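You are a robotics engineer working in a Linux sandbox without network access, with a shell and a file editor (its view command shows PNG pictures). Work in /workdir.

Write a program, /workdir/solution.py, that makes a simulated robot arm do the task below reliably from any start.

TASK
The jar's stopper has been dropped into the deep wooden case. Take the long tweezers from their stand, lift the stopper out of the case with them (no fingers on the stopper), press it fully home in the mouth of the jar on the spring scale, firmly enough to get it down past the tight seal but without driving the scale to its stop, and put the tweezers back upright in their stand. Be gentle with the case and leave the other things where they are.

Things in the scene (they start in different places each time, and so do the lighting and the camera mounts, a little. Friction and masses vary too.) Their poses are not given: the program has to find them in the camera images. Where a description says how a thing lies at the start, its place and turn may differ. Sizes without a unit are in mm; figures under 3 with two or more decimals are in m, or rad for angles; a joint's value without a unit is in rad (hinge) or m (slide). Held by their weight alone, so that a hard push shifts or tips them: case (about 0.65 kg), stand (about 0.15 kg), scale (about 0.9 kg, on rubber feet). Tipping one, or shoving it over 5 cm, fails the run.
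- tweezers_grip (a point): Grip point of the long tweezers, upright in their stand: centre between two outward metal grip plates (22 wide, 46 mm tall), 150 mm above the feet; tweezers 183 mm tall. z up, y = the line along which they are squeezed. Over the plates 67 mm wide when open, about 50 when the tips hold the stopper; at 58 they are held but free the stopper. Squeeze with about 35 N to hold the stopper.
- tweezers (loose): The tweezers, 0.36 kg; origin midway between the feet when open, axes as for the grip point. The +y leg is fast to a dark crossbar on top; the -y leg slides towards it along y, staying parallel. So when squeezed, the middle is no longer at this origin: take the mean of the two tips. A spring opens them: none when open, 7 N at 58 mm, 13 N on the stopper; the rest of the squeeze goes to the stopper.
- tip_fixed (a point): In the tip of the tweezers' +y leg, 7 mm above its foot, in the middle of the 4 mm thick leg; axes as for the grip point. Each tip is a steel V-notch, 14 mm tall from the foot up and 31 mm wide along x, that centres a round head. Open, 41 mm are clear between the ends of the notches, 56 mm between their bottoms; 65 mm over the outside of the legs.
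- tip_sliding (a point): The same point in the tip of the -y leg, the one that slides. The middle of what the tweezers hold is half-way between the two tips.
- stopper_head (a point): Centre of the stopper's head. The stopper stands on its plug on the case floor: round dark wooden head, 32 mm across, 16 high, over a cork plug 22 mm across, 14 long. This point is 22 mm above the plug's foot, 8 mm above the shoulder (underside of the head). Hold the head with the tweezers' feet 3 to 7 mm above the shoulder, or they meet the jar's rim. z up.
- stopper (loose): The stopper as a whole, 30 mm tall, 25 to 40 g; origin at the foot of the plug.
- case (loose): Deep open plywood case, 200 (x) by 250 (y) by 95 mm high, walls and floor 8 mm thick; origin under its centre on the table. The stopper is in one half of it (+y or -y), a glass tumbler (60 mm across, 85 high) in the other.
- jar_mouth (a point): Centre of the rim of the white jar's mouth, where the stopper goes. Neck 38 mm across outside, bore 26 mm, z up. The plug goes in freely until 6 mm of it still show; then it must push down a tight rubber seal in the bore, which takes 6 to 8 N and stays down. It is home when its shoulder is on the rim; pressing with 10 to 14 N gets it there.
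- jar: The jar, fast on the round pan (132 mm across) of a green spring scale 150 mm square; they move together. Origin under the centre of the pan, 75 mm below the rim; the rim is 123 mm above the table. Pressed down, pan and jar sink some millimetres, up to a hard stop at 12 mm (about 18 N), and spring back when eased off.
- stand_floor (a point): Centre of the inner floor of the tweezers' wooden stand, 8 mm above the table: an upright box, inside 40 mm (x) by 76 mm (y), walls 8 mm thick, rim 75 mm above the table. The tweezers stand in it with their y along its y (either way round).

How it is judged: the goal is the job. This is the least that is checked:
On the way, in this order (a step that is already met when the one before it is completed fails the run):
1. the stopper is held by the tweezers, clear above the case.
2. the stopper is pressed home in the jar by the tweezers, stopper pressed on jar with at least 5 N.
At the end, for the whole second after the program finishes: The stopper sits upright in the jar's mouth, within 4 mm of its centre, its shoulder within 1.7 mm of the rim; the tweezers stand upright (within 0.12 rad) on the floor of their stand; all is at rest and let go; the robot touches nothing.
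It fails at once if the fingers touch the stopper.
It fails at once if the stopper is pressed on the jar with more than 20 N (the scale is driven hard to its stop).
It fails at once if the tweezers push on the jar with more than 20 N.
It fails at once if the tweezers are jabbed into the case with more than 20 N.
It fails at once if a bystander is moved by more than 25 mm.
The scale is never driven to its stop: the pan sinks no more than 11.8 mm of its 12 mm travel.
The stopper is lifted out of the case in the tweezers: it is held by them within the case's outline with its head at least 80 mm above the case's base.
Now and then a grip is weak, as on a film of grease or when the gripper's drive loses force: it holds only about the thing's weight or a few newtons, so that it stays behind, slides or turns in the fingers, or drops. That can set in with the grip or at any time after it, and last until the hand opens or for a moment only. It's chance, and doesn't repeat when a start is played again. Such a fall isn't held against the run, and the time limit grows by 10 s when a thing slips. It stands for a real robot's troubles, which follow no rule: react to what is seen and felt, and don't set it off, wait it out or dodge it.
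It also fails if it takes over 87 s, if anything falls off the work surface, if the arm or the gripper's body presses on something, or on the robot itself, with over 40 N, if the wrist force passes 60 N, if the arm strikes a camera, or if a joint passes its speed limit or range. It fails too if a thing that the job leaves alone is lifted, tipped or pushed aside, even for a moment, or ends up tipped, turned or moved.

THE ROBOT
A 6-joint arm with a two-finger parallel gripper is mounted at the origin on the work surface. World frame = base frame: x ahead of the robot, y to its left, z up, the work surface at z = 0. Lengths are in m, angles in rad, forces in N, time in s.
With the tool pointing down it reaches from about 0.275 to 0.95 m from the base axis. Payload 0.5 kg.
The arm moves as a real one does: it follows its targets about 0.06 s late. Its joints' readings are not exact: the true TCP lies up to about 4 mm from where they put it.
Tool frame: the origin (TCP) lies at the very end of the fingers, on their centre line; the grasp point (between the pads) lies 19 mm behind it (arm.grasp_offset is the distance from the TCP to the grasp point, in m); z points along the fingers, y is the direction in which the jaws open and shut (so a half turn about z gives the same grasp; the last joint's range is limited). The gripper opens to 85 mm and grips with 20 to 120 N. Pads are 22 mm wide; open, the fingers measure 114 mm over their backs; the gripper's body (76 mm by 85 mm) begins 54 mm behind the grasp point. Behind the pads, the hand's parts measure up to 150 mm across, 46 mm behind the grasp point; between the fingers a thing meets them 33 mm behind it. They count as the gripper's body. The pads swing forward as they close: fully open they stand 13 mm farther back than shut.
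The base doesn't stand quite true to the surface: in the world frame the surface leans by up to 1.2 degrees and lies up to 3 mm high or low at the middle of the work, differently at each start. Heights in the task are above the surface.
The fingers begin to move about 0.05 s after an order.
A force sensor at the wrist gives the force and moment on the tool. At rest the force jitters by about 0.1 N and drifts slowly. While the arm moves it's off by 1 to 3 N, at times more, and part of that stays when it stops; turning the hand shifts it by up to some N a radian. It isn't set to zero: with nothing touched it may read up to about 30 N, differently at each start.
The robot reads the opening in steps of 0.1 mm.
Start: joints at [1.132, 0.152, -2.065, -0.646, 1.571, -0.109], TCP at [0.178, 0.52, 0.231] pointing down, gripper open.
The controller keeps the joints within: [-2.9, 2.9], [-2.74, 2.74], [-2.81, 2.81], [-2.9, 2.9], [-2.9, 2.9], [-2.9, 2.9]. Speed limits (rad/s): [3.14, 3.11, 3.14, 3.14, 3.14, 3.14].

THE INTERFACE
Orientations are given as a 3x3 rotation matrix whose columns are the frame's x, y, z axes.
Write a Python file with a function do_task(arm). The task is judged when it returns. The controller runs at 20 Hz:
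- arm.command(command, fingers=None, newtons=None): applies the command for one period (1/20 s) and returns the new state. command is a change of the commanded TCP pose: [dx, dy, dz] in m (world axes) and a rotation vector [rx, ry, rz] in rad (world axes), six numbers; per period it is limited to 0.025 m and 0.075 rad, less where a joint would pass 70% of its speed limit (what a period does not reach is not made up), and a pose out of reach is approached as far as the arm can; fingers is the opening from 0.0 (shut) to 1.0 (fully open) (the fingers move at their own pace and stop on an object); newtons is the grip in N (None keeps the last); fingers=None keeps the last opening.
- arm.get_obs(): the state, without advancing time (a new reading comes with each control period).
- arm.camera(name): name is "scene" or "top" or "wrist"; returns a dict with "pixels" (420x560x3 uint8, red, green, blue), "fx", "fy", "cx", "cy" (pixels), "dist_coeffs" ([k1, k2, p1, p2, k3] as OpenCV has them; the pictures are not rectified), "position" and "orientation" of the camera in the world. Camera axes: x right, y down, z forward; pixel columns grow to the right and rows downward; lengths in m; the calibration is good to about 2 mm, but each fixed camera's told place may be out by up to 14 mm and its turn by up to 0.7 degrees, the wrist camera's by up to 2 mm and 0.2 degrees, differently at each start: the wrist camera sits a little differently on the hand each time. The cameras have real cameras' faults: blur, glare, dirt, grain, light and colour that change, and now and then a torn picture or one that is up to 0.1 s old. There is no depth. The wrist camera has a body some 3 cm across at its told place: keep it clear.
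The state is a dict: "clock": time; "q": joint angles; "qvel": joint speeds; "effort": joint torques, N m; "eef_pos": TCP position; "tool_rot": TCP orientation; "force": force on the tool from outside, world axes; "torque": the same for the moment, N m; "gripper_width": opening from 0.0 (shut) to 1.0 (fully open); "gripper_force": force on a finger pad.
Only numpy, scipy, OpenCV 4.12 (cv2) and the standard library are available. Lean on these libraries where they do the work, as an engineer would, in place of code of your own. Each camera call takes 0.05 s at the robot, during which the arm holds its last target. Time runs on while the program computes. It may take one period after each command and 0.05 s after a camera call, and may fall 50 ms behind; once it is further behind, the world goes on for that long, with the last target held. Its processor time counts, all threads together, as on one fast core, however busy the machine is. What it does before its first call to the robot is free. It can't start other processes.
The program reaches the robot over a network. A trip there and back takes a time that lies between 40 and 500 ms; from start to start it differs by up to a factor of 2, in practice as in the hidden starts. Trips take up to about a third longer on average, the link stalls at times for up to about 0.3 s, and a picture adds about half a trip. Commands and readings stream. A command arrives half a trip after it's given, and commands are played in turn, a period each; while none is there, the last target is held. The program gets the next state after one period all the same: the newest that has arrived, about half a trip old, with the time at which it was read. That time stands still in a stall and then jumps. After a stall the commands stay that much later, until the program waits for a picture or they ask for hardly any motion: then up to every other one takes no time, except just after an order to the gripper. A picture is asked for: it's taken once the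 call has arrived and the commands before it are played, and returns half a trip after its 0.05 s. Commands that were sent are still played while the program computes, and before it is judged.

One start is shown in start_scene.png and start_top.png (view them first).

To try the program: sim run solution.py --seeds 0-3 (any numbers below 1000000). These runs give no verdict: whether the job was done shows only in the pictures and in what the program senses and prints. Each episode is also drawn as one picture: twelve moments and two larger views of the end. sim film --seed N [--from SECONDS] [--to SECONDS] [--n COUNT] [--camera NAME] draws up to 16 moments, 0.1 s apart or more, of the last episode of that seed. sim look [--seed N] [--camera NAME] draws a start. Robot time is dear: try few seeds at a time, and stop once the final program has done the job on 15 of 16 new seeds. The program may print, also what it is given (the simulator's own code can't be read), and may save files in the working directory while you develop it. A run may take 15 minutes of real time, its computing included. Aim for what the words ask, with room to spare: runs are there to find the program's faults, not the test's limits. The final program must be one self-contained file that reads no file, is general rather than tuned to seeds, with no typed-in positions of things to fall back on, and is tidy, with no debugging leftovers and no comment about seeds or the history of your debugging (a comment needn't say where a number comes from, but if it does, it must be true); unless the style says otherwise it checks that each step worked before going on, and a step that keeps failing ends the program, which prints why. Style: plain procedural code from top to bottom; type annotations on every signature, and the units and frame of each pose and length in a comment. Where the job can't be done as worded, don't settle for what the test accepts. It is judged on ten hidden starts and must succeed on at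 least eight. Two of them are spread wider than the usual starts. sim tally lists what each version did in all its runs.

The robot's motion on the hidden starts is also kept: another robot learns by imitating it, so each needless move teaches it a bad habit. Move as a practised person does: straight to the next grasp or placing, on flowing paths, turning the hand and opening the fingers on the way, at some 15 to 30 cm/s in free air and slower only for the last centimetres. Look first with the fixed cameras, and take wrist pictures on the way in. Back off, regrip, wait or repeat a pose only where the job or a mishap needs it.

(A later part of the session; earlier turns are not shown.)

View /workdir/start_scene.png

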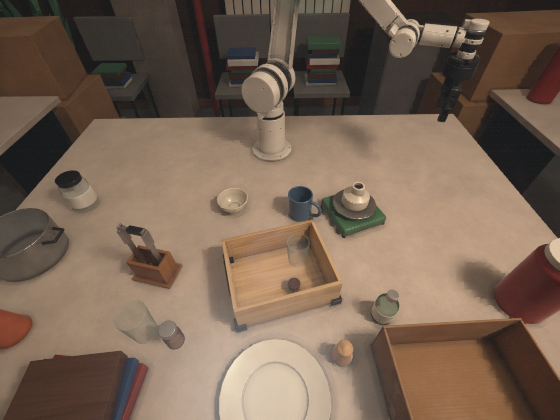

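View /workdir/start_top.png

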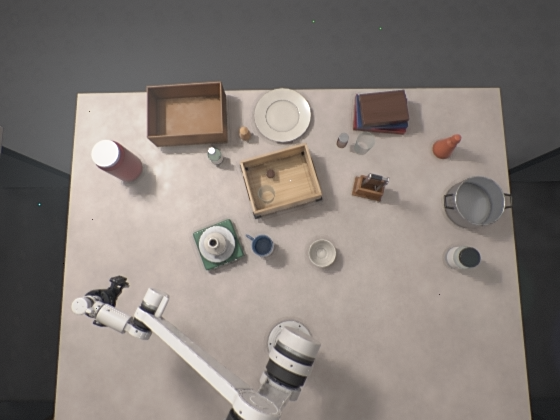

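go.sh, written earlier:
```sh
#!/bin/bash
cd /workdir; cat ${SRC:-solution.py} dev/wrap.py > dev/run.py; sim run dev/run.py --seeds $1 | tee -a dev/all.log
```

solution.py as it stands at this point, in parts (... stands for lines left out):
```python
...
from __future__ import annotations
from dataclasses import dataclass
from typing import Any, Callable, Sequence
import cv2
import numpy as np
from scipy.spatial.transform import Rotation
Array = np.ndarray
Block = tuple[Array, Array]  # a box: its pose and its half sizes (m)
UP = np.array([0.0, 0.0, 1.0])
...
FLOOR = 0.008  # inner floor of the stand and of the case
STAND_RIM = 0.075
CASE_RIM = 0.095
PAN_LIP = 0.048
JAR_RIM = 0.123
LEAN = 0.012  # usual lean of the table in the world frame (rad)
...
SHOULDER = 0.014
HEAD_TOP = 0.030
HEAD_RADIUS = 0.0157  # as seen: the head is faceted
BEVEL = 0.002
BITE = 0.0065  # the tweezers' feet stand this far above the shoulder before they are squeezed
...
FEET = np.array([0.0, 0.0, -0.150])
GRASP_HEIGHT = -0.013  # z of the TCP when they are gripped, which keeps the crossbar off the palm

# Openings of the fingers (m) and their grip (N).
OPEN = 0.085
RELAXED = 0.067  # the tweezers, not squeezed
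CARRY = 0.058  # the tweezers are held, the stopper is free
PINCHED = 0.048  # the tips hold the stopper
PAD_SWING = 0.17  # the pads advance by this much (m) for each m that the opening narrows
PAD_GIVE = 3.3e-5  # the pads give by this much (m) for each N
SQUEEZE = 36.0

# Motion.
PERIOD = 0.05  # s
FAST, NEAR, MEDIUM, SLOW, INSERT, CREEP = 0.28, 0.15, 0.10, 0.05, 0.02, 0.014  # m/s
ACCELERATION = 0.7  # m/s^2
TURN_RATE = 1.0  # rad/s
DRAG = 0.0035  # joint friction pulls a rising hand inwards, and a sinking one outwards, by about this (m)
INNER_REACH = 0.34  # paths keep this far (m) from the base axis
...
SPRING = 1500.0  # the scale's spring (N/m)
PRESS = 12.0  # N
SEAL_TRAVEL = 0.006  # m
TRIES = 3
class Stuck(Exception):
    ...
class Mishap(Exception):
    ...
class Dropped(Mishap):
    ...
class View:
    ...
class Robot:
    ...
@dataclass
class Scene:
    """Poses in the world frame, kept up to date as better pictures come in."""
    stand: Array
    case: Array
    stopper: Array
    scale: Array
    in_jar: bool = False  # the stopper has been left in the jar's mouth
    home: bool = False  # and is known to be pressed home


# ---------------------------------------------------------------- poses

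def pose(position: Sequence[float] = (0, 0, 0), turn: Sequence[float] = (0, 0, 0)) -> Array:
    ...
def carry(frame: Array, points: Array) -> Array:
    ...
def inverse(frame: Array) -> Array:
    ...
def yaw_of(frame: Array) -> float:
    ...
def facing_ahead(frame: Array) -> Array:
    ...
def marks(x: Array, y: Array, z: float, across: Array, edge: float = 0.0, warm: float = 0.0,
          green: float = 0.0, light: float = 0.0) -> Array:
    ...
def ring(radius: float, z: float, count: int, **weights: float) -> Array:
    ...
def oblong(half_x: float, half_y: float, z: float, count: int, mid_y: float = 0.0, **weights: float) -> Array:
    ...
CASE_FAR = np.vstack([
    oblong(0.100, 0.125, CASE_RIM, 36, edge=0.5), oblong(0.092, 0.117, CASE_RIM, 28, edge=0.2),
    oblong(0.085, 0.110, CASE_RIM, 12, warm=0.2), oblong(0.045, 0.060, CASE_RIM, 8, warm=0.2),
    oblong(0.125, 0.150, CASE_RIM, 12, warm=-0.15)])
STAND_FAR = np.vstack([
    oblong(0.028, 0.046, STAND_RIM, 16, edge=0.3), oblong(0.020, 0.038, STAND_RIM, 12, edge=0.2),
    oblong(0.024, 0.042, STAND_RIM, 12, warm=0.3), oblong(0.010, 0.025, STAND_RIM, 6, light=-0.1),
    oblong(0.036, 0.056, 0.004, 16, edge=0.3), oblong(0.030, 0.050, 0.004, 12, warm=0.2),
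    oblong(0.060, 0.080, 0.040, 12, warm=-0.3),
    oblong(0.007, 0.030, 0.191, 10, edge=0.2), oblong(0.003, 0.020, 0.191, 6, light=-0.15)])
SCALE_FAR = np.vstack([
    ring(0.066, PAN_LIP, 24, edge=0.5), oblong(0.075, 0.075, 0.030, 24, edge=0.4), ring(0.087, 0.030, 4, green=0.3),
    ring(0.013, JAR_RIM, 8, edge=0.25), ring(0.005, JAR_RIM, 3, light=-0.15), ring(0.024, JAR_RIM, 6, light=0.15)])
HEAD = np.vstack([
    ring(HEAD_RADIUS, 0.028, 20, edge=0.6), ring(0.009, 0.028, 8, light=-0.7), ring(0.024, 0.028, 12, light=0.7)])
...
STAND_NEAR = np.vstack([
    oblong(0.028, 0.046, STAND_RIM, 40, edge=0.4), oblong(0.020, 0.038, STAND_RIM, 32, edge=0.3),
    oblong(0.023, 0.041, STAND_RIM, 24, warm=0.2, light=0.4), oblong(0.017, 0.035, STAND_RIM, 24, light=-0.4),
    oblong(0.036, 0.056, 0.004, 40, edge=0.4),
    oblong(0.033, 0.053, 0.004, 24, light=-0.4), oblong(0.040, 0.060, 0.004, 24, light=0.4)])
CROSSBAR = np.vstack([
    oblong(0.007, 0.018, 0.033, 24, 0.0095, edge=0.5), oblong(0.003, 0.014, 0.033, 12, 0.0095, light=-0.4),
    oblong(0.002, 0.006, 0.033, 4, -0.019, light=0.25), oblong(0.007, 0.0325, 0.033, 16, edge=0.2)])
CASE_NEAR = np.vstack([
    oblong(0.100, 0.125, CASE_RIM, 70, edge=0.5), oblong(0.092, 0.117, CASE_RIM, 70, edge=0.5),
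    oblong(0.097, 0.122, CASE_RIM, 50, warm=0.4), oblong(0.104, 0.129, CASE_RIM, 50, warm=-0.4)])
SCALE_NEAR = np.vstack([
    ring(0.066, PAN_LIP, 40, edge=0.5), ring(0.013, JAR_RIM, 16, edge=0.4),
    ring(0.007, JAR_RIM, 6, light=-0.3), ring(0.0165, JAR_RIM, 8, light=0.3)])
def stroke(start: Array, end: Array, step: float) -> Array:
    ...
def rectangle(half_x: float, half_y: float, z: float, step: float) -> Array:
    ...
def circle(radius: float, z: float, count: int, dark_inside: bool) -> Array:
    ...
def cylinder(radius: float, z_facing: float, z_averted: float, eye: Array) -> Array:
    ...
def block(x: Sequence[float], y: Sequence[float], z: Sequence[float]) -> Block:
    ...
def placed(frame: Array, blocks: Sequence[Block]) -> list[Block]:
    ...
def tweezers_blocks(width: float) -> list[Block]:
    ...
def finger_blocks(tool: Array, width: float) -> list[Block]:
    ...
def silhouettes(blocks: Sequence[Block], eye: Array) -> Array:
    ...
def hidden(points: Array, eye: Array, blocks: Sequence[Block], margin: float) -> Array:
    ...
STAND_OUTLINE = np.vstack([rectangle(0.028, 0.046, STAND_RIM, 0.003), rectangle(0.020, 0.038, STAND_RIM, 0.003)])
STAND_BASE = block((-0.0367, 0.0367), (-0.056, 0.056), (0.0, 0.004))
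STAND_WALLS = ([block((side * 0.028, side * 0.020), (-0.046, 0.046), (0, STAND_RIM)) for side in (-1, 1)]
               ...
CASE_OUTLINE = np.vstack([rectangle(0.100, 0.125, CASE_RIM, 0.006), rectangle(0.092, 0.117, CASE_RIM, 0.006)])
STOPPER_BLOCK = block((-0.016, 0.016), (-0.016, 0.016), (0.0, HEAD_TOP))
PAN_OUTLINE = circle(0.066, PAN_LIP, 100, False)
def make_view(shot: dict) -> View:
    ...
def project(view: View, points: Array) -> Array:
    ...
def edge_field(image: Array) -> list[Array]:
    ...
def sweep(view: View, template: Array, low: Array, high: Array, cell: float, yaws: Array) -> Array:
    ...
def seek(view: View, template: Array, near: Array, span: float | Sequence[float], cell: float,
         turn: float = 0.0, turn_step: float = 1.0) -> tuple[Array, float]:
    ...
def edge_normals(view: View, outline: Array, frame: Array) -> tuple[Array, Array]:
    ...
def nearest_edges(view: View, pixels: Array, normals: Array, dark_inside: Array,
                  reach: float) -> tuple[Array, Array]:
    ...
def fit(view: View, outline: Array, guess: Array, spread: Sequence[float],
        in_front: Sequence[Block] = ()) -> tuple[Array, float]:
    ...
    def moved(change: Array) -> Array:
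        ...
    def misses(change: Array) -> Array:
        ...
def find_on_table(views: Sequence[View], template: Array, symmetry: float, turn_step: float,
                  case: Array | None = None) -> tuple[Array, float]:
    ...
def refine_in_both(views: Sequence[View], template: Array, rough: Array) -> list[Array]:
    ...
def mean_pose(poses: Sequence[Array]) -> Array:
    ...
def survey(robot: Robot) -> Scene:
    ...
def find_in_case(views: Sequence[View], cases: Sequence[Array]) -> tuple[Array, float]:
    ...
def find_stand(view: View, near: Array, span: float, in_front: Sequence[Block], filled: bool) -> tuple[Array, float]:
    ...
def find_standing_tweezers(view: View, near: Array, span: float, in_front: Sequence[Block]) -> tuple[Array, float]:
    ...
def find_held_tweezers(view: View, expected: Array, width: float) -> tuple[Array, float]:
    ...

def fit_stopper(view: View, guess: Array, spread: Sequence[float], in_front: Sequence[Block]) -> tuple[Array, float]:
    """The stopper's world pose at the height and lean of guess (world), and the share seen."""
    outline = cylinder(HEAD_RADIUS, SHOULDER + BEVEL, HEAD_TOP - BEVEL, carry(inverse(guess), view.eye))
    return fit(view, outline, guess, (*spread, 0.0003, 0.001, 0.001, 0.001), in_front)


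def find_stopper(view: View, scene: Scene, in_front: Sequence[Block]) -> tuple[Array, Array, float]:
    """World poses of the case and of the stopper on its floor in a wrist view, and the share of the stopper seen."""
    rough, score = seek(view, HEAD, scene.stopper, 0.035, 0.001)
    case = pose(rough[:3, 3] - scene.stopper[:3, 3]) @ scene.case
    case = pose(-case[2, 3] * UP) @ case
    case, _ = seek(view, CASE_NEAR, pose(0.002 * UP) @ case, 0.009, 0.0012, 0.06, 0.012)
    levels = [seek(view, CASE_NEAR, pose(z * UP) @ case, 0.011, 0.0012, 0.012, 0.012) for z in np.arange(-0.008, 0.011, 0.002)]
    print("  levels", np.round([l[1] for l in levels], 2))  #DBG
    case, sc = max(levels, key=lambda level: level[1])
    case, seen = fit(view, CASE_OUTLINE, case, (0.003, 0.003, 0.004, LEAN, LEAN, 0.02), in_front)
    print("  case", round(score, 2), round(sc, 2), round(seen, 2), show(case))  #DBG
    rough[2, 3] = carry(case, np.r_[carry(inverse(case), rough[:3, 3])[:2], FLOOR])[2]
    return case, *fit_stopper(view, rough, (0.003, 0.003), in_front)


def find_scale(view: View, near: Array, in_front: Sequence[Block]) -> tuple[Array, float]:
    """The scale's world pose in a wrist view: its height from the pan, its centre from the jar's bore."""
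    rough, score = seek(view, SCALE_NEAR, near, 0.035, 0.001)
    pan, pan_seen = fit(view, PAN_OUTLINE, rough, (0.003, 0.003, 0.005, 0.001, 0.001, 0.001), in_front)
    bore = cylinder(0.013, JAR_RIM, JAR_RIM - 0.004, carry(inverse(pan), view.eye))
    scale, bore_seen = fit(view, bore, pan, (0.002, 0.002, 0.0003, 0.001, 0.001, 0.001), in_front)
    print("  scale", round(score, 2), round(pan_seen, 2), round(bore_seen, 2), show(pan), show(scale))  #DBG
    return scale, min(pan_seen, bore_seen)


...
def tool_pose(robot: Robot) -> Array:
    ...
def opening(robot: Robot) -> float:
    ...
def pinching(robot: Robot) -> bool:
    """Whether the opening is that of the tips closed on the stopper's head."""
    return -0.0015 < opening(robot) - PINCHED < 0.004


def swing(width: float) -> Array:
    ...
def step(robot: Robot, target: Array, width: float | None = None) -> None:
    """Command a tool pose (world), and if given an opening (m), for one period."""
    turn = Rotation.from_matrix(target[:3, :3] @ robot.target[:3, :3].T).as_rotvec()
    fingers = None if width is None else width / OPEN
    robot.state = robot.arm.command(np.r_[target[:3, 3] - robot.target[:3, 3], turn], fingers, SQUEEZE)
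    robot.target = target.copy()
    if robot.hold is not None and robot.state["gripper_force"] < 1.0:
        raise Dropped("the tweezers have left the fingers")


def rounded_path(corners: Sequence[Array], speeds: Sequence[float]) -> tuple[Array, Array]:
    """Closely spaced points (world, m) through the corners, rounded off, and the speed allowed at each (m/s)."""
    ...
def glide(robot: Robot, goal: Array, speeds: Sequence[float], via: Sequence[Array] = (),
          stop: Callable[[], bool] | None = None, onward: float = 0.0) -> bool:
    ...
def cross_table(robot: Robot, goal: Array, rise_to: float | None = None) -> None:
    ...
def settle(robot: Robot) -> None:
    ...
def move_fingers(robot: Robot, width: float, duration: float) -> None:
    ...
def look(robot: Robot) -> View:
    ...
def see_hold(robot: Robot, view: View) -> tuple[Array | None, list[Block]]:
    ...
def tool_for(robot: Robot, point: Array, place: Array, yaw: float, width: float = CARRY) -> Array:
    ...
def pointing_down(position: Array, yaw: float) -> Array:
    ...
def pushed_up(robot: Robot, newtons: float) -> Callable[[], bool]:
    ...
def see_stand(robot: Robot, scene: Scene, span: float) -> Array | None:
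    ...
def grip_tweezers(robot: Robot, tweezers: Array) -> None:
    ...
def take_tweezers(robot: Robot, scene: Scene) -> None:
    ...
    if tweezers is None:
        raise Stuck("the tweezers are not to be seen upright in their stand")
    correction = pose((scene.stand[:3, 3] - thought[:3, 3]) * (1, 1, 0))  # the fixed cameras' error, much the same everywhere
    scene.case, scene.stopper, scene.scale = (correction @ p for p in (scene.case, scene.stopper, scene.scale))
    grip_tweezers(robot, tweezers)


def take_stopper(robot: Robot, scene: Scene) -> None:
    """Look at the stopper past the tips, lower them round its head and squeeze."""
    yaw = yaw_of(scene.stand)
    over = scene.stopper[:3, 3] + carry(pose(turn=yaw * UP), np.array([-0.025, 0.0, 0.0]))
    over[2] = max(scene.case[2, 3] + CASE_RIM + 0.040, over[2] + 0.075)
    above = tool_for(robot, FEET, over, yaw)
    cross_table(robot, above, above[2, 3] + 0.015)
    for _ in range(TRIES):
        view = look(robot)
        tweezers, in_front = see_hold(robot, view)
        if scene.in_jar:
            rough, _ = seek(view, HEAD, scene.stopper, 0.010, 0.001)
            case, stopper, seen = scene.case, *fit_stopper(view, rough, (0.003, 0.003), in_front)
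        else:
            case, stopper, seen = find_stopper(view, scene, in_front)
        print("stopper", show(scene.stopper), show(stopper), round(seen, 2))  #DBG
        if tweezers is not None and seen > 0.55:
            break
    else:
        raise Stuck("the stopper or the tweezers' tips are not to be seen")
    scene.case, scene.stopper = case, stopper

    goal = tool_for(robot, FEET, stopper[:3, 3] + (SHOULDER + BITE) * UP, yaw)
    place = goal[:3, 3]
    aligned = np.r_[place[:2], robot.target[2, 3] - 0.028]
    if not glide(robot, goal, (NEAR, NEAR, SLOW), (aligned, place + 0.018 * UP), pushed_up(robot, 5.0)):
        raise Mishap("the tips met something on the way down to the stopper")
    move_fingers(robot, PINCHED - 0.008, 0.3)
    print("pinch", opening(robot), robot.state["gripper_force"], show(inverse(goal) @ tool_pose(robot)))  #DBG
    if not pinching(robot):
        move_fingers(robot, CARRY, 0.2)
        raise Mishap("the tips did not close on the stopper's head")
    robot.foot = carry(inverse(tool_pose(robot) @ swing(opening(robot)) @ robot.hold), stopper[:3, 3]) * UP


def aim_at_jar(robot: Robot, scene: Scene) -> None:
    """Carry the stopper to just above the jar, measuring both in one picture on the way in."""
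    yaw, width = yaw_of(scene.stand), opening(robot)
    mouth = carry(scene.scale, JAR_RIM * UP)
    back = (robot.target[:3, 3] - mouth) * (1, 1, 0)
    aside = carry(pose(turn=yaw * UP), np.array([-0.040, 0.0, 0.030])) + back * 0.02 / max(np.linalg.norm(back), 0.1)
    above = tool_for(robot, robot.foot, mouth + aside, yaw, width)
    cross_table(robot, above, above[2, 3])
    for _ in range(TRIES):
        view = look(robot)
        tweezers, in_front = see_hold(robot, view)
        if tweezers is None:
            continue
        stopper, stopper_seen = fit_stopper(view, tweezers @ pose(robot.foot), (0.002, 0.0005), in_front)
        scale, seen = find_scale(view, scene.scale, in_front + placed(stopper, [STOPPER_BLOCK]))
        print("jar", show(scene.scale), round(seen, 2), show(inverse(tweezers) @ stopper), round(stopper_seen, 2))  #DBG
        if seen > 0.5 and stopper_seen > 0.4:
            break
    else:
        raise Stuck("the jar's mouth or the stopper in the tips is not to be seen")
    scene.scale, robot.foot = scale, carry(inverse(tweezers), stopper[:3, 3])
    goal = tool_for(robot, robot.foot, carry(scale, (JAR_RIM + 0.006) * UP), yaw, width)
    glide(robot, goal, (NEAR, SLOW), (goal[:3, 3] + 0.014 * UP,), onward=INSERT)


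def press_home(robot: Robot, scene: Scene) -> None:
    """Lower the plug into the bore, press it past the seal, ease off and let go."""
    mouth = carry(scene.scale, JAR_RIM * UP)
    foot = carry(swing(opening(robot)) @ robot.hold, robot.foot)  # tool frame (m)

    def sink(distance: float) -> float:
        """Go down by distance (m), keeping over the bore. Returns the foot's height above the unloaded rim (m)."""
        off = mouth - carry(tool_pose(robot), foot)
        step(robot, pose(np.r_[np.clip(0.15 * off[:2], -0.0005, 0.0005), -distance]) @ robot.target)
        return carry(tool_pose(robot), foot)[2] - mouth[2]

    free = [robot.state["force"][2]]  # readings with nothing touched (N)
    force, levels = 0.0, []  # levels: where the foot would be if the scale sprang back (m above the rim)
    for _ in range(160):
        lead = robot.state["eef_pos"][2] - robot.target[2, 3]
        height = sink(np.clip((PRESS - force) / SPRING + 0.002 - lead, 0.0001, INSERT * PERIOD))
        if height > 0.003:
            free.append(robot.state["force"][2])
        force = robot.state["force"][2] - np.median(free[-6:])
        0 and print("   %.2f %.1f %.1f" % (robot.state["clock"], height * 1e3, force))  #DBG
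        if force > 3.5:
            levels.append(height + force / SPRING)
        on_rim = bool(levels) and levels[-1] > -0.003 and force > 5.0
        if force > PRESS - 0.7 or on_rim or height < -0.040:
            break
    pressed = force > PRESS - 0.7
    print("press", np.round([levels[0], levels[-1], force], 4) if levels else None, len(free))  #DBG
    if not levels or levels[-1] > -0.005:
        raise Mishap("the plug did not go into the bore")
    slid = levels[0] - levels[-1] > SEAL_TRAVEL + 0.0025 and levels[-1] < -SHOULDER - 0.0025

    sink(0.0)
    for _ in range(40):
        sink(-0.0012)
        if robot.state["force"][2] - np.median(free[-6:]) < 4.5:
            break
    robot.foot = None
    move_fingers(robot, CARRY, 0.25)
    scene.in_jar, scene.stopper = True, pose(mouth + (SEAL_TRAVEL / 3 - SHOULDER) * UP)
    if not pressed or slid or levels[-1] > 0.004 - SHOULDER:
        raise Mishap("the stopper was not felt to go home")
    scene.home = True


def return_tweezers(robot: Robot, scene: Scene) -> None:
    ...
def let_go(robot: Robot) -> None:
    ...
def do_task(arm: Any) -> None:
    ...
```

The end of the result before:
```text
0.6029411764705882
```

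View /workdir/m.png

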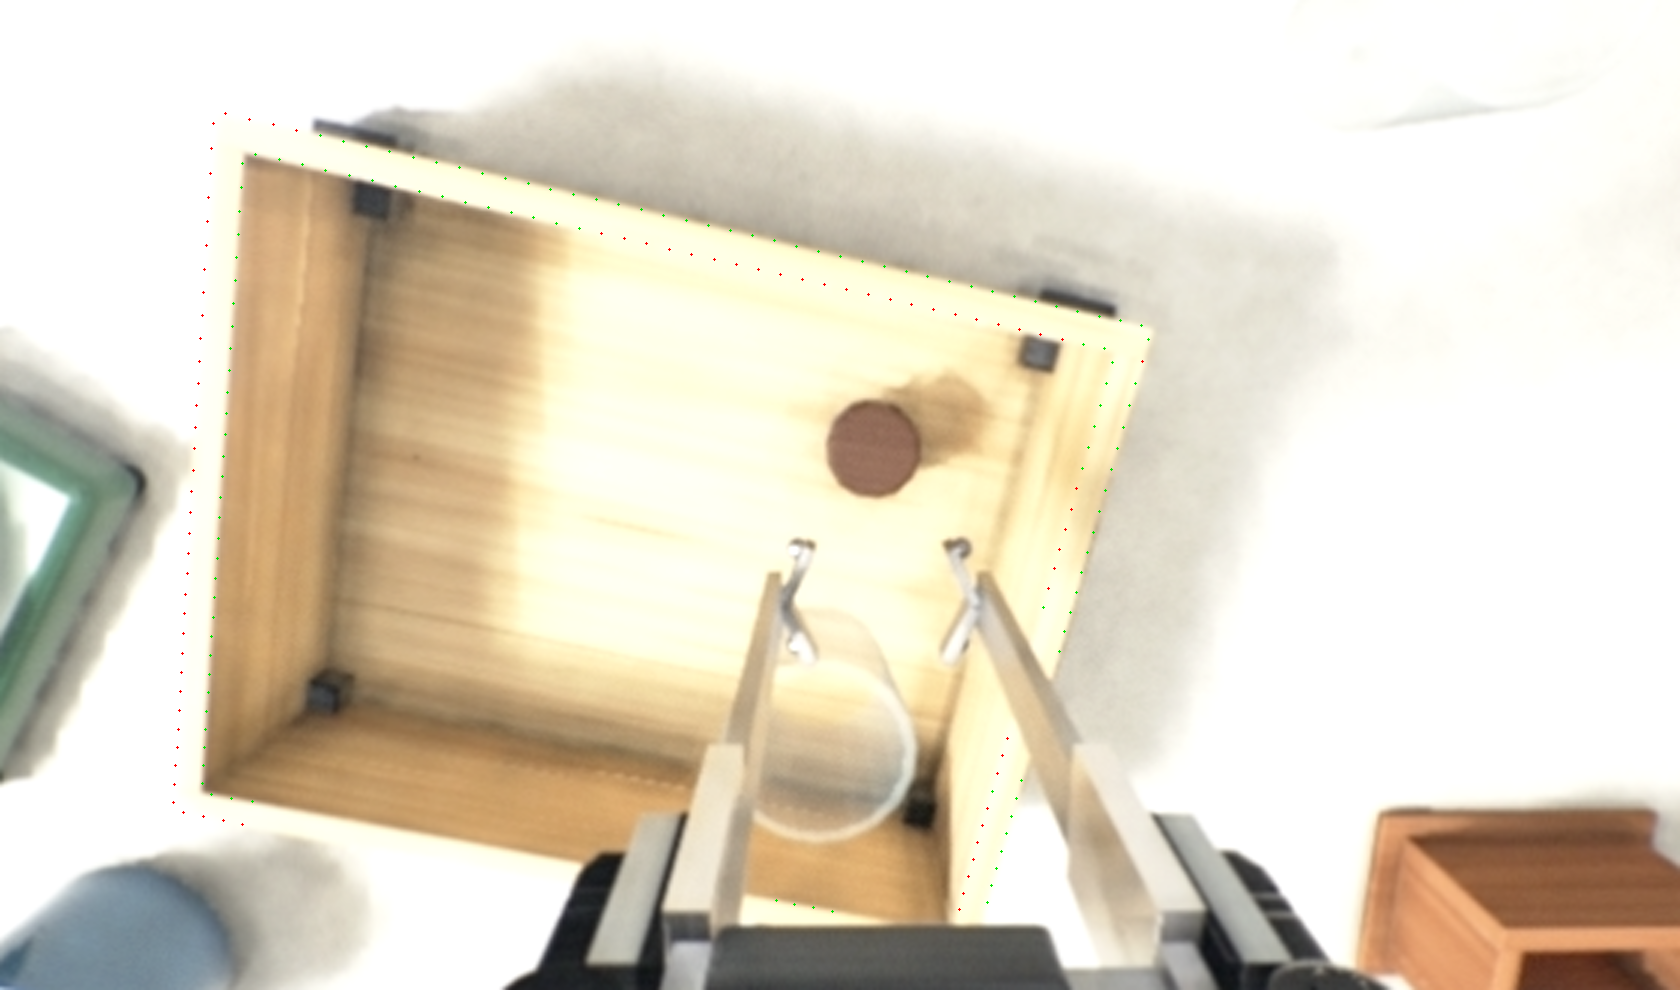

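```bash
cd /workdir; python3 - <<'E'
s=open('solution.py').read()
def rep(a,b):
    global s
    assert s.count(a)==1,(s.count(a),a)
    s=s.replace(a,b)
def between(a,b,new):
    global s
    i=s.index(a);j=s.index(b,i) if b else len(s);s=s[:i]+new+s[j:]
between("def find_stopper(","def find_scale",'''def find_case(view: View, near: Array, in_front: Sequence[Block]) -> tuple[Array, bool]:
    """The case's world pose in a wrist view, close to near (world), and whether its height is beyond doubt.

    The height follows from the rim's apparent size; at a wrong one, a wall's inner edge can pass for its outer one.
    """
    rough, _ = seek(view, CASE_NEAR, pose(-near[2, 3] * UP) @ near, 0.009, 0.0012, 0.06, 0.012)
    heights = np.arange(-0.008, 0.011, 0.0026)  # world (m)
    poses, scores = zip(*(seek(view, CASE_NEAR, pose(z * UP) @ rough, 0.011, 0.0012, 0.012, 0.012) for z in heights))
    scores = np.array(scores) - 0.05 * ((heights - heights.mean()) / 0.009) ** 2
    best = int(scores.argmax())
    margin = scores[best] - scores[np.abs(heights - heights[best]) > 0.006].max()
    case, seen = fit(view, CASE_OUTLINE, poses[best], (0.003, 0.003, 0.004, LEAN, LEAN, 0.02), in_front)
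    print("  case", round(margin, 2), round(seen, 2), show(case))  #DBG
    return case, margin > 0.06 and seen > 0.55


def find_stopper(view: View, scene: Scene, in_front: Sequence[Block]) -> float:
    """Bring the stopper's pose in the scene up to date from a wrist view. Returns the share of it seen."""
    rough, _ = seek(view, HEAD, scene.stopper, 0.012 if scene.in_jar else 0.035, 0.001)
    case, sure = scene.case, scene.floor_known
    if not scene.in_jar and not scene.floor_felt:
        case, sure = find_case(view, pose(rough[:3, 3] - scene.stopper[:3, 3]) @ scene.case, in_front)
        rough[2, 3] = carry(case, np.r_[carry(inverse(case), rough[:3, 3])[:2], FLOOR])[2]
    stopper, seen = fit_stopper(view, rough, (0.003, 0.003), in_front)
    print("stopper", show(scene.stopper), show(stopper), round(seen, 2))  #DBG
    if seen > 0.5:
        scene.case, scene.stopper, scene.floor_known = case, stopper, sure
    return seen


'''.replace(" and not scene.floor_felt",""))
between("        if scene.in_jar:\n            rough","    goal = tool_for(robot, FEET, stopper",'''        if tweezers is not None and find_stopper(view, scene, in_front) > 0.5:
            break
    else:
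        raise Stuck("the stopper or the tweezers' tips are not to be seen")

''')
between("    goal = tool_for(robot, FEET, stopper","def aim_at_jar",'''    goal = tool_for(robot, FEET, scene.stopper[:3, 3] + (SHOULDER + BITE) * UP, yaw)
    aligned = np.r_[goal[:2, 3], robot.target[2, 3] - 0.028]
    if not glide(robot, goal, (NEAR, NEAR, SLOW), (aligned, goal[:3, 3] + 0.018 * UP), pushed_up(robot, 5.0)):
        raise Mishap("the tips met something on the way down to the stopper")
    if scene.floor_known:
        move_fingers(robot, PINCHED - 0.008, 0.3)
    if not pinching(robot) and not scene.in_jar:
        if scene.floor_known:
            move_fingers(robot, CARRY, 0.2)
        feel_floor(robot, scene)
        glide(robot, tool_for(robot, FEET, scene.stopper[:3, 3] + (SHOULDER + BITE) * UP, yaw), (SLOW,))
        settle(robot)
        move_fingers(robot, PINCHED - 0.008, 0.3)
    print("pinch", opening(robot), robot.state["gripper_force"], show(inverse(goal) @ tool_pose(robot)))  #DBG
    if not pinching(robot):
        move_fingers(robot, CARRY, 0.2)
        raise Mishap("the tips did not close on the stopper's head")
    tweezers = tool_pose(robot) @ swing(opening(robot)) @ robot.hold
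    robot.foot = carry(inverse(tweezers), scene.stopper[:3, 3]) * UP


''')
rep("def take_stopper(",'''def feel_floor(robot: Robot, scene: Scene) -> None:
    """With the open tips round the stopper, touch down lightly to learn the height of the case's floor."""
    settle(robot)
    if glide(robot, pose(-0.036 * UP) @ robot.target, (CREEP,), stop=pushed_up(robot, 1.8)):
        raise Mishap("the case's floor was not felt")
    print("floor felt", carry(tool_pose(robot) @ robot.hold, FEET)[2] - scene.stopper[2, 3])  #DBG
    scene.stopper[2, 3] = carry(tool_pose(robot) @ robot.hold, FEET)[2]


def take_stopper(''')
rep("    in_jar: bool","    floor_known: bool = False  # the pictures leave no doubt how high the stopper stands\n    in_jar: bool")
rep("scene.in_jar, scene.stopper = True, pose(","scene.in_jar = scene.floor_known = True\n    scene.stopper = pose(")
rep("PINCHED = 0.048 ","PINCHED = 0.0478 ")
rep("-0.0015 < opening(robot) - PINCHED < 0.004","-0.0006 < opening(robot) - PINCHED < 0.003")
rep('''        raise Dropped("the tweezers have left the fingers")
''','''        raise Dropped("the tweezers have left the fingers")
    if robot.foot is not None and abs(opening(robot) - PINCHED) > 0.004:
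        robot.foot = None
        raise Mishap("the stopper has left the tips")
''')
rep("    mouth = carry(scene.scale, JAR_RIM * UP)\n    back","    if not scene.in_jar and scene.scale[2, 3] == 0.0:\n        scene.scale[2, 3] = scene.case[2, 3]\n    mouth = carry(scene.scale, JAR_RIM * UP)\n    back") if 0 else None
open('solution.py','w').write(s)
E
cat > dev/brief.sh <<'E'
#!/bin/bash
/workdir/dev/go.sh $1 | grep -v "drawn\|printed\|ways\|survey" | sed 's/peaks (forces.*limit)://; s/np.float64//g' | cut -c1-170
E
chmod +x dev/brief.sh; dev/brief.sh 18-29
```

```text
seed 18: ran (23.65 s, 0.51 s of it while the program computed)
   {'wrist_N': 8.41, 'joint_speed': 0.18}
    stand [583.  390.5   0. ][0.    0.    0.105] [577.7 385.8   7.9][ 0.001 -0.025  0.065] 0.96 [  0.7   0.4 158.8][-0.002  0.023 -0.005] 0.67
      held 0.03 0.4 0.62 [ 2.  -0.1 -0.5][ 0.002 -0.012 -0.013]
      case 0.13 0.86 [616.   51.9   7.6][-0.003 -0.016 -0.089]
    stopper [586.4  76.    8. ][ 0.     0.    -0.105] [588.2  72.1  15.1][ 0.     0.    -0.105] 0.88
    pinch 0.04765573770491803 37.3410701751709 [-0.2 -0.1  0.4][-0.  0. -0.]
      held 0.004 0.6 0.65 [ 0.6 -0.3  1.5][0.004 0.016 0.007]
      scale 1.07 1.0 1.0 [ 442.5 -314.7    2.1][0.    0.    0.172] [ 440.9 -314.3    2.1][-0.    -0.     0.172]
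    jar [ 445.7 -304.7    0. ][0.    0.    0.172] 1.0 [   2.    -0.  -168.4][ 0.  0. -0.] 0.95
    press [-0.0047 -0.0139 11.632 ] 8
      held 0.004 0.57 0.57 [-0.3  0.2 -1. ][-0.003 -0.01   0.002]
    stand again [577.6 385.7   8.1][-0.    -0.022  0.064] 0.92
    placed at [0.0004 0.0004 0.0006]
    stand [577.6 385.7   8.1][-0.    -0.022  0.064] [578.  385.8  10.1][-0.007 -0.023  0.064] 0.92 [  1.7  -1.4 158.2][0.009 0.012 0.001] 0.72
    Done: the stopper is home and the tweezers are back in their stand.
    LOG /workdir/dev/data/r_220015225.pkl clock 22.075
seed 19: ran (24.59 s, 0.74 s of it while the program computed)
   {'wrist_N': 8.41, 'joint_speed': 0.21}
    stand [441.5 401.    0. ][0.   0.   0.03] [447.5 390.3   4.6][ 0.009 -0.024  0.031] 0.97 [  1.    0.5 158.8][-0.005  0.008 -0.004] 0.82
      held 0.004 0.49 0.73 [1.9 1.3 0.3][ 0.001  0.009 -0.005]
      case 0.23 0.95 [456.   57.7   0.7][-0.001 -0.009  0.207]
    stopper [434.4  -7.8   8. ][0.    0.    0.224] [424.6  -9.3   8.4][0.    0.    0.224] 0.58
    pinch 0.04778114754098361 37.384822368621826 [-0.2 -0.3  0.1][-0.  0.  0.]
      held 0.004 0.6 0.71 [-0.2 -0.1 -0.1][0.    0.012 0.002]
      scale 1.07 1.0 0.98 [ 458.7 -405.4   -3.8][-0.   -0.   -0.03] [ 457.9 -405.7   -3.8][-0.   -0.   -0.03]
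    jar [ 470.5 -403.2    0. ][ 0.    0.   -0.03] 0.98 [   1.7    0.  -168.6][-0.  0. -0.] 0.95
    press [-0.0059 -0.014  11.4421] 8
      held 0.004 0.64 0.76 [0.  0.1 0.1][-0.001 -0.006 -0.003]
    stand again [447.8 389.8   6.1][ 0.001 -0.022  0.034] 0.85
    placed at [-0.0001  0.0005 -0.0001]
    stand [447.8 389.8   6.1][ 0.001 -0.022  0.034] [447.8 390.5   6.5][ 0.001 -0.023  0.037] 0.95 [  1.5  -3.1 158.3][0.006 0.01  0.   ] 0.74
    Done: the stopper is home and the tweezers are back in their stand.
    LOG /workdir/dev/data/r_220019228.pkl clock 23.0333
seed 20: ran (22.01 s, 0.42 s of it while the program computed)
   {'wrist_N': 10.23, 'joint_speed': 0.19}
    stand [485.5 224.    0. ][0.    0.    0.344] [488.5 232.7   1.5][-0.01  -0.015  0.392] 0.94 [  1.3   1.  158.5][-0.005  0.013  0.007] 0.74
      held 0.004 0.44 0.64 [ 1.5 -0.1 -2.5][ 0.005 -0.    -0.008]
      case 0.08 0.87 [484.2   2.    3.4][-0.012 -0.011 -0.086]
    stopper [515.4  28.9   8. ][ 0.     0.    -0.105] [514.5  25.4  11.4][-0.    -0.    -0.105] 0.94
    pinch 0.04765573770491803 37.24803864955902 [-0.1 -0.5  0.3][ 0.     0.001 -0.   ]
      held 0.004 0.62 0.71 [-0.3  0.2 -0.7][-0.001  0.008  0.011]
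      scale 1.01 1.0 0.93 [ 453.5 -232.8    5.3][-0.     0.     1.414] [ 452.6 -231.5    5.3][-0.     0.     1.414]
    jar [ 454.5 -230.8    0. ][0.    0.    1.414] 0.93 [   0.8   -0.  -168.5][ 0. -0. -0.] 0.95
    press [-0.0077 -0.0159 11.4106] 9
      held 0.004 0.56 0.72 [0.5 0.4 2.1][-0.004  0.011  0.005]
    stand again [488.2 232.6   1.2][-0.013 -0.014  0.394] 0.95
    placed at [0.0004 0.0005 0.0003]
    stand [488.2 232.6   1.2][-0.013 -0.014  0.394] [488.5 233.2   1.9][-0.005 -0.016  0.392] 0.91 [  3.2   6.5 158.7][-0.007  0.012  0.006] 0.71
    Done: the stopper is home and the tweezers are back in their stand.
    LOG /workdir/dev/data/r_220014356.pkl clock 20.4417
seed 21: ran (24.07 s, 0.45 s of it while the program computed)
   {'wrist_N': 8.92, 'joint_speed': 0.21}
    stand [583. 391.   0.][ 0.     0.    -0.314] [577.3 382.5  -1.6][-0.014  0.005 -0.304] 0.84 [  1.1   0.7 159. ][ 0.017 -0.001 -0.007] 0.63
      held 0.004 0.47 0.62 [0.6 0.1 0.3][-0.005  0.038 -0.   ]
      case 0.13 0.9 [470.4 -90.4   3.3][-0.012  0.008 -0.53 ]
    stopper [ 423.8 -146.9    8. ][ 0.     0.    -0.539] [ 419.8 -144.2   12.4][-0.    -0.    -0.539] 0.98
    pinch 0.04778114754098361 37.00549900531769 [-0.3 -0.6  0.2][ 0.  0. -0.]
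      held 0.004 0.52 0.64 [ 0.9 -0.4  0.2][-0.003 -0.017  0.001]
      scale 1.05 1.0 0.94 [ 406.4 -389.1    8.3][-0.     0.     0.187] [ 408.3 -387.5    8.3][-0.     0.     0.187]
    jar [ 404.8 -396.5    0. ][0.    0.    0.187] 0.94 [   0.7   -0.1 -168.5][ 0. -0. -0.] 0.95
    press [-0.0083 -0.0146 11.4803] 8
      held 0.004 0.53 0.66 [-0.4  0.3 -0.2][-0.004  0.001 -0.003]
    stand again [577.4 382.5  -1. ][-0.016  0.007 -0.305] 0.88
    placed at [0.0001 0.0004 0.0013]
    stand [577.4 382.5  -1. ][-0.016  0.007 -0.305] [577.6 382.7  -1.5][-0.014  0.003 -0.308] 0.85 [  2.7   4.9 158.5][0.028 0.005 0.018] 0.62
    Done: the stopper is home and the tweezers are back in their stand.
    LOG /workdir/dev/data/r_220015505.pkl clock 22.4417
seed 22: ran (23.97 s, 0.36 s of it while the program computed)
   {'wrist_N': 9.32, 'joint_speed': 0.23}
    stand [457.5 363.    0. ][0.    0.    0.269] [462.8 360.5  -2.1][-0.01  -0.003  0.276] 0.89 [  0.9  -0.1 158.7][ 0.001  0.004 -0.003] 0.72
      held 0.004 0.47 0.7 [ 1.6 -0.  -0.9][ 0.006  0.007 -0.004]
      case 0.22 0.92 [542.3  -0.4  -1.4][-0.002  0.003  0.202]
    stopper [578.4 -20.    8. ][0.    0.    0.194] [578.9 -18.4   6.6][ 0.    -0.     0.194] 0.67
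    pinch 0.04778114754098361 37.431432008743286 [-0.1 -0.6  0.4][ 0.  0. -0.]
      held 0.004 0.57 0.74 [ 0.6 -0.4  1. ][0.002 0.017 0.005]
      scale 1.07 1.0 1.0 [ 348.5 -368.1    2.9][-0.     0.     1.189] [ 349.5 -367.     2.9][-0.     0.     1.189]
    jar [ 347.8 -364.5    0. ][0.    0.    1.189] 1.0 [   1.4    0.  -168.4][-0.  0. -0.] 0.89
    press [-0.0073 -0.0143 11.3447] 8
      held 0.004 0.55 0.69 [-0.2  0.4 -0.6][ 0.001 -0.012 -0.006]
    stand again [462.8 360.3  -2.4][-0.008 -0.001  0.275] 0.91
    placed at [0.0003 0.0004 0.0007]
    stand [462.8 360.3  -2.4][-0.008 -0.001  0.275] [462.8 360.6  -2.2][-0.01  -0.002  0.275] 0.96 [  0.6   1.3 158.3][0.    0.003 0.006] 0.66
    Done: the stopper is home and the tweezers are back in their stand.
    LOG /workdir/dev/data/r_220045134.pkl clock 22.3917
seed 23: ran (15.86 s, 0.47 s of it while the program computed)
   {'wrist_N': 6.12, 'joint_speed': 0.24}
    stand [ 560.  -331.5    0. ][ 0.     0.    -0.239] [ 563.5 -327.6   10.3][-0.003 -0.011 -0.228] 0.84 [  0.8   1.3 158.9][-0.012  0.005  0.003] 0.76
      held 0.004 0.43 0.74 [ 2.5 -0.1 -0.5][ 0.001  0.002 -0.004]
      case 0.08 0.67 [539.  -49.6  -4. ][-0.02  -0.005 -0.391]
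    stopper [565.4  22.6   8. ][ 0.     0.    -0.404] [559.7  18.7   2.6][ 0.    -0.    -0.404] 0.73
    pinch 0.04753032786885246 37.07036912441254 [-0.6 -0.4  0.5][-0.001  0.    -0.   ]
      held 0.004 0.62 0.67 [ 0.2 -0.1  0.1][-0.001  0.007  0.004]
      scale 1.07 1.0 0.98 [589.2 375.3   2.7][ 0.     0.    -0.105] [588.5 376.4   2.7][-0.    -0.    -0.105]
    jar [592.5 374.9   0. ][ 0.     0.    -0.105] 0.98 [   0.2   -0.  -168.2][ 0.  0. -0.] 0.21
      held 0.004 0.61 0.67 [-0.  0. -0.][-0.    -0.001 -0.001]
      scale 1.08 1.0 0.98 [589.2 375.4   2.8][ 0.     0.    -0.105] [588.5 376.3   2.7][-0.    -0.    -0.105]
    jar [592.5 374.9   0. ][ 0.     0.    -0.105] 0.98 [   0.1   -0.  -168.2][-0.  0. -0.] 0.21
      held 0.004 0.61 0.67 [ 0.  -0.2 -0.1][ 0.     0.002 -0.001]
      scale 1.12 1.0 1.0 [589.2 375.3   2.8][ 0.     0.    -0.105] [588.5 376.4   2.8][-0.    -0.    -0.105]
    jar [592.5 374.9   0. ][ 0.     0.    -0.105] 1.0 [   0.3    0.  -168.2][-0.  0. -0.] 0.21
    Stopped: the jar's mouth or the stopper in the tips is not to be seen
    LOG /workdir/dev/data/r_220036692.pkl clock 14.275
seed 24: ran (28.47 s, 0.71 s of it while the program computed)
   {'wrist_N': 8.45, 'joint_speed': 0.26}
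    stand [ 457. -331.    0.][ 0.     0.    -0.359] [ 458.5 -349.2   -4.5][ 0.008 -0.014 -0.326] 0.97 [  0.7  -0.3 158.4][0.003 0.008 0.001] 0.8
      held 0.004 0.5 0.75 [ 1.6  1.9 -0.2][-0.006  0.008 -0.001]
      case 0.03 0.7 [595.7 -73.8 -11.6][-0.003 -0.007  0.147]
    stopper [601.8 -57.3   8. ][0.    0.    0.135] [603.3 -49.8  -3.5][-0.    -0.     0.135] 0.79
    floor felt 0.01434473303130775
    pinch 0.04765573770491803 37.39446938037872 [  0.3  -0.6 -15.6][ 0.     0.003 -0.   ]
      held 0.004 0.69 0.71 [ 0.9 -0.1  1.4][-0.001  0.01   0.   ]
      scale 0.91 1.0 1.0 [393.5 387.4   6.9][ 0.   -0.   -0.03] [392.1 386.1   6.9][ 0.   -0.   -0.03]
    jar [384.5 378.8   0. ][ 0.    0.   -0.03] 1.0 [   1.8    0.  -170. ][ 0.  0. -0.] 1.0
    press [-0.0061 -0.0156 11.3069] 8
      held 0.004 0.61 0.69 [-0.4  0.2 -0.6][-0.002 -0.003 -0.001]
    stand again [ 457.9 -349.3   -5.5][ 0.006 -0.012 -0.324] 0.92
    placed at [-0.0003  0.0001  0.0025]
    stand [ 457.9 -349.3   -5.5][ 0.006 -0.012 -0.324] [ 458.4 -349.2   -4.9][ 0.006 -0.016 -0.326] 0.91 [  0.9  -3.3 158.6][ 0.001  0.011 -0.002] 0.7
    Done: the stopper is home and the tweezers are back in their stand.
    LOG /workdir/dev/data/r_220051588.pkl clock 26.8417
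seed 25: ran (34.95 s, 0.62 s of it while the program computed)
   {'wrist_N': 9.05, 'joint_speed': 0.26}
    stand [ 520.5 -424.     0. ][0.    0.    0.194] [ 526.3 -426.5    2.9][-0.001  0.007  0.233] 0.9 [  1.3   0.8 158.7][-0.004  0.005 -0.002] 0.65
      held 0.004 0.5 0.71 [1.6 1.4 0.3][0.    0.006 0.   ]
      case 0.22 0.91 [449.9 -61.6   2. ][-0.003  0.002 -0.26 ]
    stopper [492. -71.   8.][ 0.     0.    -0.254] [492.6 -63.3   9.9][ 0.    -0.    -0.254] 0.85
    pinch 0.04778114754098361 37.34949231147766 [-0.2 -0.6  0.3][0.001 0.    0.   ]
      held 0.004 0.62 0.68 [ 0.2 -0.3  0.4][ 0.     0.014 -0.007]
      scale 1.21 1.0 1.0 [320.6 326.2   2.5][0.    0.    0.307] [321.4 326.5   2.5][0.    0.    0.307]
    jar [322.8 317.5   0. ][0.    0.    0.307] 1.0 [   1.3    0.  -168.4][-0.  0. -0.] 0.89
    press [-0.0077 -0.0189 11.7599] 9
    Mishap: the stopper was not felt to go home 18.1167
      held 0.004 0.55 0.7 [0.2 0.4 0.2][ 0.001 -0.007  0.004]
    stopper [321.4 326.5 113.5][0. 0. 0.] [320.5 325.5 113.5][-0.  0.  0.] 1.0
    pinch 0.04765573770491803 37.52595663070679 [ 0.1 -0.4  0.1][-0.     0.001 -0.   ]
      held 0.004 0.63 0.69 [0.2 0.1 0.1][-0.003  0.01   0.005]
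      scale 1.28 1.0 1.0 [321.  326.2   2.6][ 0.    -0.     0.307] [321.8 326.3   2.6][0.    0.    0.307]
    jar [321.4 326.5   2.5][0.    0.    0.307] 1.0 [   1.9    0.1 -168.7][-0.  0. -0.] 0.84
    press [-0.0114 -0.0186 11.4019] 9
      held 0.004 0.58 0.72 [ 0.2  0.2 -0.2][ 0.004 -0.011 -0.006]
    stand again [ 526.1 -426.5    2.9][0.    0.007 0.232] 0.94
    placed at [-0.0005 -0.0001  0.0021]
    stand [ 526.1 -426.5    2.9][0.    0.007 0.232] [ 526.2 -426.5    3.6][-0.002  0.008  0.234] 0.91 [ -0.1   1.5 158.1][-0.004  0.006  0.005] 0.63
    Done: the stopper is home and the tweezers are back in their stand.
    LOG /workdir/dev/data/r_220062309.pkl clock 33.3167
seed 26: ran (23.41 s, 0.47 s of it while the program computed)
   {'wrist_N': 8.3, 'joint_speed': 0.21}
    stand [502.5 409.    0. ][ 0.     0.    -0.284] [504.8 411.   -3. ][-0.007 -0.011 -0.262] 0.96 [  1.3   0.4 158.2][-0.003  0.011  0.005] 0.72
      held 0.004 0.44 0.55 [1.3 0.5 0.4][ 0.001  0.013 -0.012]
      case 0.28 0.94 [596.5 -18.8  -0.4][-0.005 -0.001 -0.084]
    stopper [573.5 -41.4   8. ][ 0.     0.    -0.075] [574.  -52.4   7.8][-0.     0.    -0.075] 0.96
    pinch 0.04778114754098361 37.29314982891083 [-0.1  0.4  0.3][-0.001  0.     0.001]
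      held 0.004 0.63 0.68 [0.9 0.4 1.2][-0.     0.005  0.015]
      scale 1.07 1.0 0.98 [ 405.  -242.9    0.9][ 0.    0.   -0.09] [ 405.  -242.     0.9][-0.    0.   -0.09]
    jar [ 405.3 -230.     0. ][ 0.    0.   -0.09] 0.98 [   1.8    0.  -168.5][-0.  0. -0.] 0.95
    press [-0.0061 -0.0126 11.4671] 8
      held 0.004 0.63 0.71 [0.  0.2 0. ][-0.001 -0.002 -0.   ]
    stand again [505.  410.8  -1.1][-0.012 -0.007 -0.262] 0.87
    placed at [-0.0003  0.0008  0.0004]
    stand [505.  410.8  -1.1][-0.012 -0.007 -0.262] [505.  411.   -2.2][-0.009 -0.011 -0.26 ] 0.89 [  2.1   3.9 158.6][0.002 0.014 0.033] 0.68
    Done: the stopper is home and the tweezers are back in their stand.
    LOG /workdir/dev/data/r_220065338.pkl clock 21.8333
seed 27: ran (36.13 s, 0.62 s of it while the program computed)
   {'wrist_N': 9.85, 'joint_speed': 0.26}
    stand [ 443.5 -368.     0. ][ 0.     0.    -0.224] [ 427.7 -376.5   -2.7][ 0.003 -0.015 -0.234] 0.96 [  1.    0.3 159.1][-0.     0.006 -0.011] 0.75
      held 0.03 0.4 0.7 [ 2.  -0.9 -0.8][-0.001  0.004 -0.004]
      case 0.16 0.9 [593.2  99.6   5.5][ 0.001 -0.012  0.029]
    stopper [566.2 123.8   8. ][0.    0.    0.015] [577.5 127.9  13.4][ 0.    -0.     0.015] 0.88
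    pinch 0.04778114754098361 37.3371022939682 [-0.1 -0.4  0.2][-0.001  0.001 -0.   ]
      held 0.004 0.6 0.66 [ 0.2 -0.1  0.6][-0.     0.017 -0.006]
      scale 1.01 1.0 1.0 [406.4 375.2   6.2][0.    0.    1.309] [405.  374.5   6.2][ 0.    -0.     1.309]
    jar [397.7 368.    0. ][0.    0.    1.309] 1.0 [   1.5    0.  -168.6][-0.  0.  0.] 0.89
    press [-0.0071 -0.018  11.4696] 8
    Mishap: the stopper was not felt to go home 17.9583
      held 0.004 0.53 0.67 [-0.   0.1  0.4][-0.    -0.017 -0.001]
    stopper [405.  374.5 117.2][0. 0. 0.] [403.7 372.8 117.2][-0.  0.  0.] 0.9
    pinch 0.04778114754098361 37.56173014640808 [0.5 0.  0.3][-0.001  0.001  0.001]
      held 0.004 0.6 0.65 [-0.1 -0.2 -0.6][-0.001  0.015 -0.   ]
      scale 1.09 1.0 0.96 [406.7 375.2   6.7][0.    0.    1.309] [405.2 374.3   6.7][ 0.    -0.     1.309]
    jar [405.  374.5   6.2][ 0.    -0.     1.309] 0.96 [   1.5   -0.  -168.5][0. 0. 0.] 0.79
    press [-0.0129 -0.0185 11.4097] 9
      held 0.004 0.55 0.68 [-0.2  0.3 -0.2][-0.001 -0.011  0.002]
    stand again [ 427.5 -376.7   -2.5][ 0.    -0.014 -0.233] 0.96
    placed at [0.0001 0.0004 0.0005]
    stand [ 427.5 -376.7   -2.5][ 0.    -0.014 -0.233] [ 427.9 -376.4   -1.6][-0.003 -0.014 -0.234] 0.9 [  0.2  -4.5 158.2][0.009 0.008 0.002] 0.66
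    Done: the stopper is home and the tweezers are back in their stand.
    LOG /workdir/dev/data/r_220086053.pkl clock 34.5917
seed 28: ran (23.62 s, 0.57 s of it while the program computed)
   {'wrist_N': 8.48, 'joint_speed': 0.23}
    stand [ 510.5 -205.5    0. ][0.    0.    0.404] [ 515.4 -223.1    3.8][-0.003 -0.016  0.363] 0.93 [  0.7   0.6 158.4][-0.002  0.006 -0.006] 0.76
      held 0.004 0.43 0.63 [ 1.6  1.  -0.4][0.002 0.002 0.003]
      case 0.17 0.94 [519.2  36.4   3.8][-0.001 -0.011  0.165]
    stopper [537.6  -1.6   8. ][0.    0.    0.165] [536.9  -0.5  12. ][ 0.    -0.     0.165] 0.92
    pinch 0.04778114754098361 37.35125184059143 [-0.1 -0.7  0.4][ 0.001  0.    -0.   ]
      held 0.004 0.47 0.59 [-0.3 -0.3 -0.1][0.001 0.006 0.002]
      scale 1.07 1.0 1.0 [490.7 280.6   4. ][0.    0.    0.277] [489.3 280.5   4. ][ 0.    -0.     0.277]
    jar [487.9 278.4   0. ][0.    0.    0.277] 1.0 [   0.1    0.1 -168.3][-0. -0. -0.] 0.84
    press [-0.0073 -0.0138 11.3133] 8
      held 0.004 0.54 0.63 [0.1 0.4 0.1][ 0.001  0.001 -0.002]
    stand again [ 515.2 -223.1    3.1][ 0.001 -0.015  0.36 ] 0.87
    placed at [0.0005 0.0006 0.0009]
    stand [ 515.2 -223.1    3.1][ 0.001 -0.015  0.36 ] [ 515.6 -223.6    3.8][-0.003 -0.017  0.363] 0.85 [  0.9   1.9 158.4][-0.004  0.008 -0.014] 0.71
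    Done: the stopper is home and the tweezers are back in their stand.
    LOG /workdir/dev/data/r_220079448.pkl clock 22.0417
seed 29: ran (46.82 s, 1.0 s of it while the program computed)
   {'wrist_N': 11.46, 'joint_speed': 0.26}
    stand [ 376.  -291.5    0. ][ 0.    0.   -0.09] [ 369.5 -286.4    8.8][-0.005 -0.008 -0.095] 0.88 [  1.4   2.6 158.9][ 0.009  0.008 -0.011] 0.68
      held 0.03 0.38 0.52 [ 1.7  0.1 -1.7][-0.006 -0.029 -0.005]
      case 0.2 0.94 [495.6  -2.3   4. ][-0.006 -0.011 -0.422]
    stopper [520.9  -7.8   8. ][ 0.     0.    -0.434] [523.6  -8.   12.3][-0.     0.    -0.434] 1.0
    floor felt -0.0005169692854018679
    pinch 0.042263114754098365 38.35755228996277 [ 1.  -0.6 -1.3][-0.     0.004 -0.   ]
    Mishap: the tips did not close on the stopper's head 15.05
      held 0.004 0.56 0.67 [-0.  -0.   1.7][-0.005  0.019 -0.001]
      case 0.24 0.96 [495.7  -2.7   3.6][-0.015 -0.012 -0.423]
    stopper [523.6  -8.   11.8][-0.     0.    -0.434] [525.5  -7.5  11.9][ 0.     0.    -0.434] 0.6
    floor felt 0.0006984409465632946
    pinch 0.042388524590163935 36.26547709107399 [ 0.9 -0.9 -2.5][ 0.001  0.004 -0.   ]
    Mishap: the tips did not close on the stopper's head 22.5333
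      held 0.004 0.54 0.69 [-0.   0.1  0. ][ 0.001 -0.001  0.001]
      case 0.24 0.96 [495.7  -2.6   3.7][-0.011 -0.011 -0.423]
    stopper [525.5  -7.5  12.6][ 0.     0.    -0.434] [529.4  -7.2  12. ][ 0.     0.    -0.434] 0.6
    floor felt 0.0006080141578023775
    pinch 0.042388524590163935 36.211176216602325 [ 1.  -0.8 -2.4][0.001 0.004 0.   ]
    Mishap: the tips did not close on the stopper's head 29.9083
      held 0.004 0.6 0.67 [-0.  -0.  -0.1][ 0.002 -0.003  0.001]
      case 0.22 0.96 [495.8  -2.4   4. ][-0.007 -0.012 -0.422]
    stopper [529.4  -7.2  12.6][ 0.     0.    -0.434] [535.3  -6.8  12.5][ 0.     0.    -0.434] 0.62
    floor felt -0.00029207028066999437
    pinch 0.042388524590163935 36.2871515750885 [ 0.9 -0.5 -1.5][0.    0.004 0.   ]
    Mishap: the tips did not close on the stopper's head 37.475
      held 0.004 0.59 0.73 [-0.   0.   0.4][ 0.002  0.    -0.002]
      case 0.22 0.99 [495.8  -2.3   4.1][-0.006 -0.012 -0.422]
    stopper [535.3  -6.8  12.2][ 0.     0.    -0.434] [540.2  -5.7  12.6][ 0.     0.    -0.434] 0.6
    floor felt -9.106706269710295e-05
    pinch 0.042388524590163935 36.20243802666664 [ 0.9 -0.6 -1.7][0.001 0.004 0.   ]
    Mishap: the tips did not close on the stopper's head 45.1833
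    Stopped: too many mishaps
    LOG /workdir/dev/data/r_220117612.pkl clock 45.1833
12 run
```

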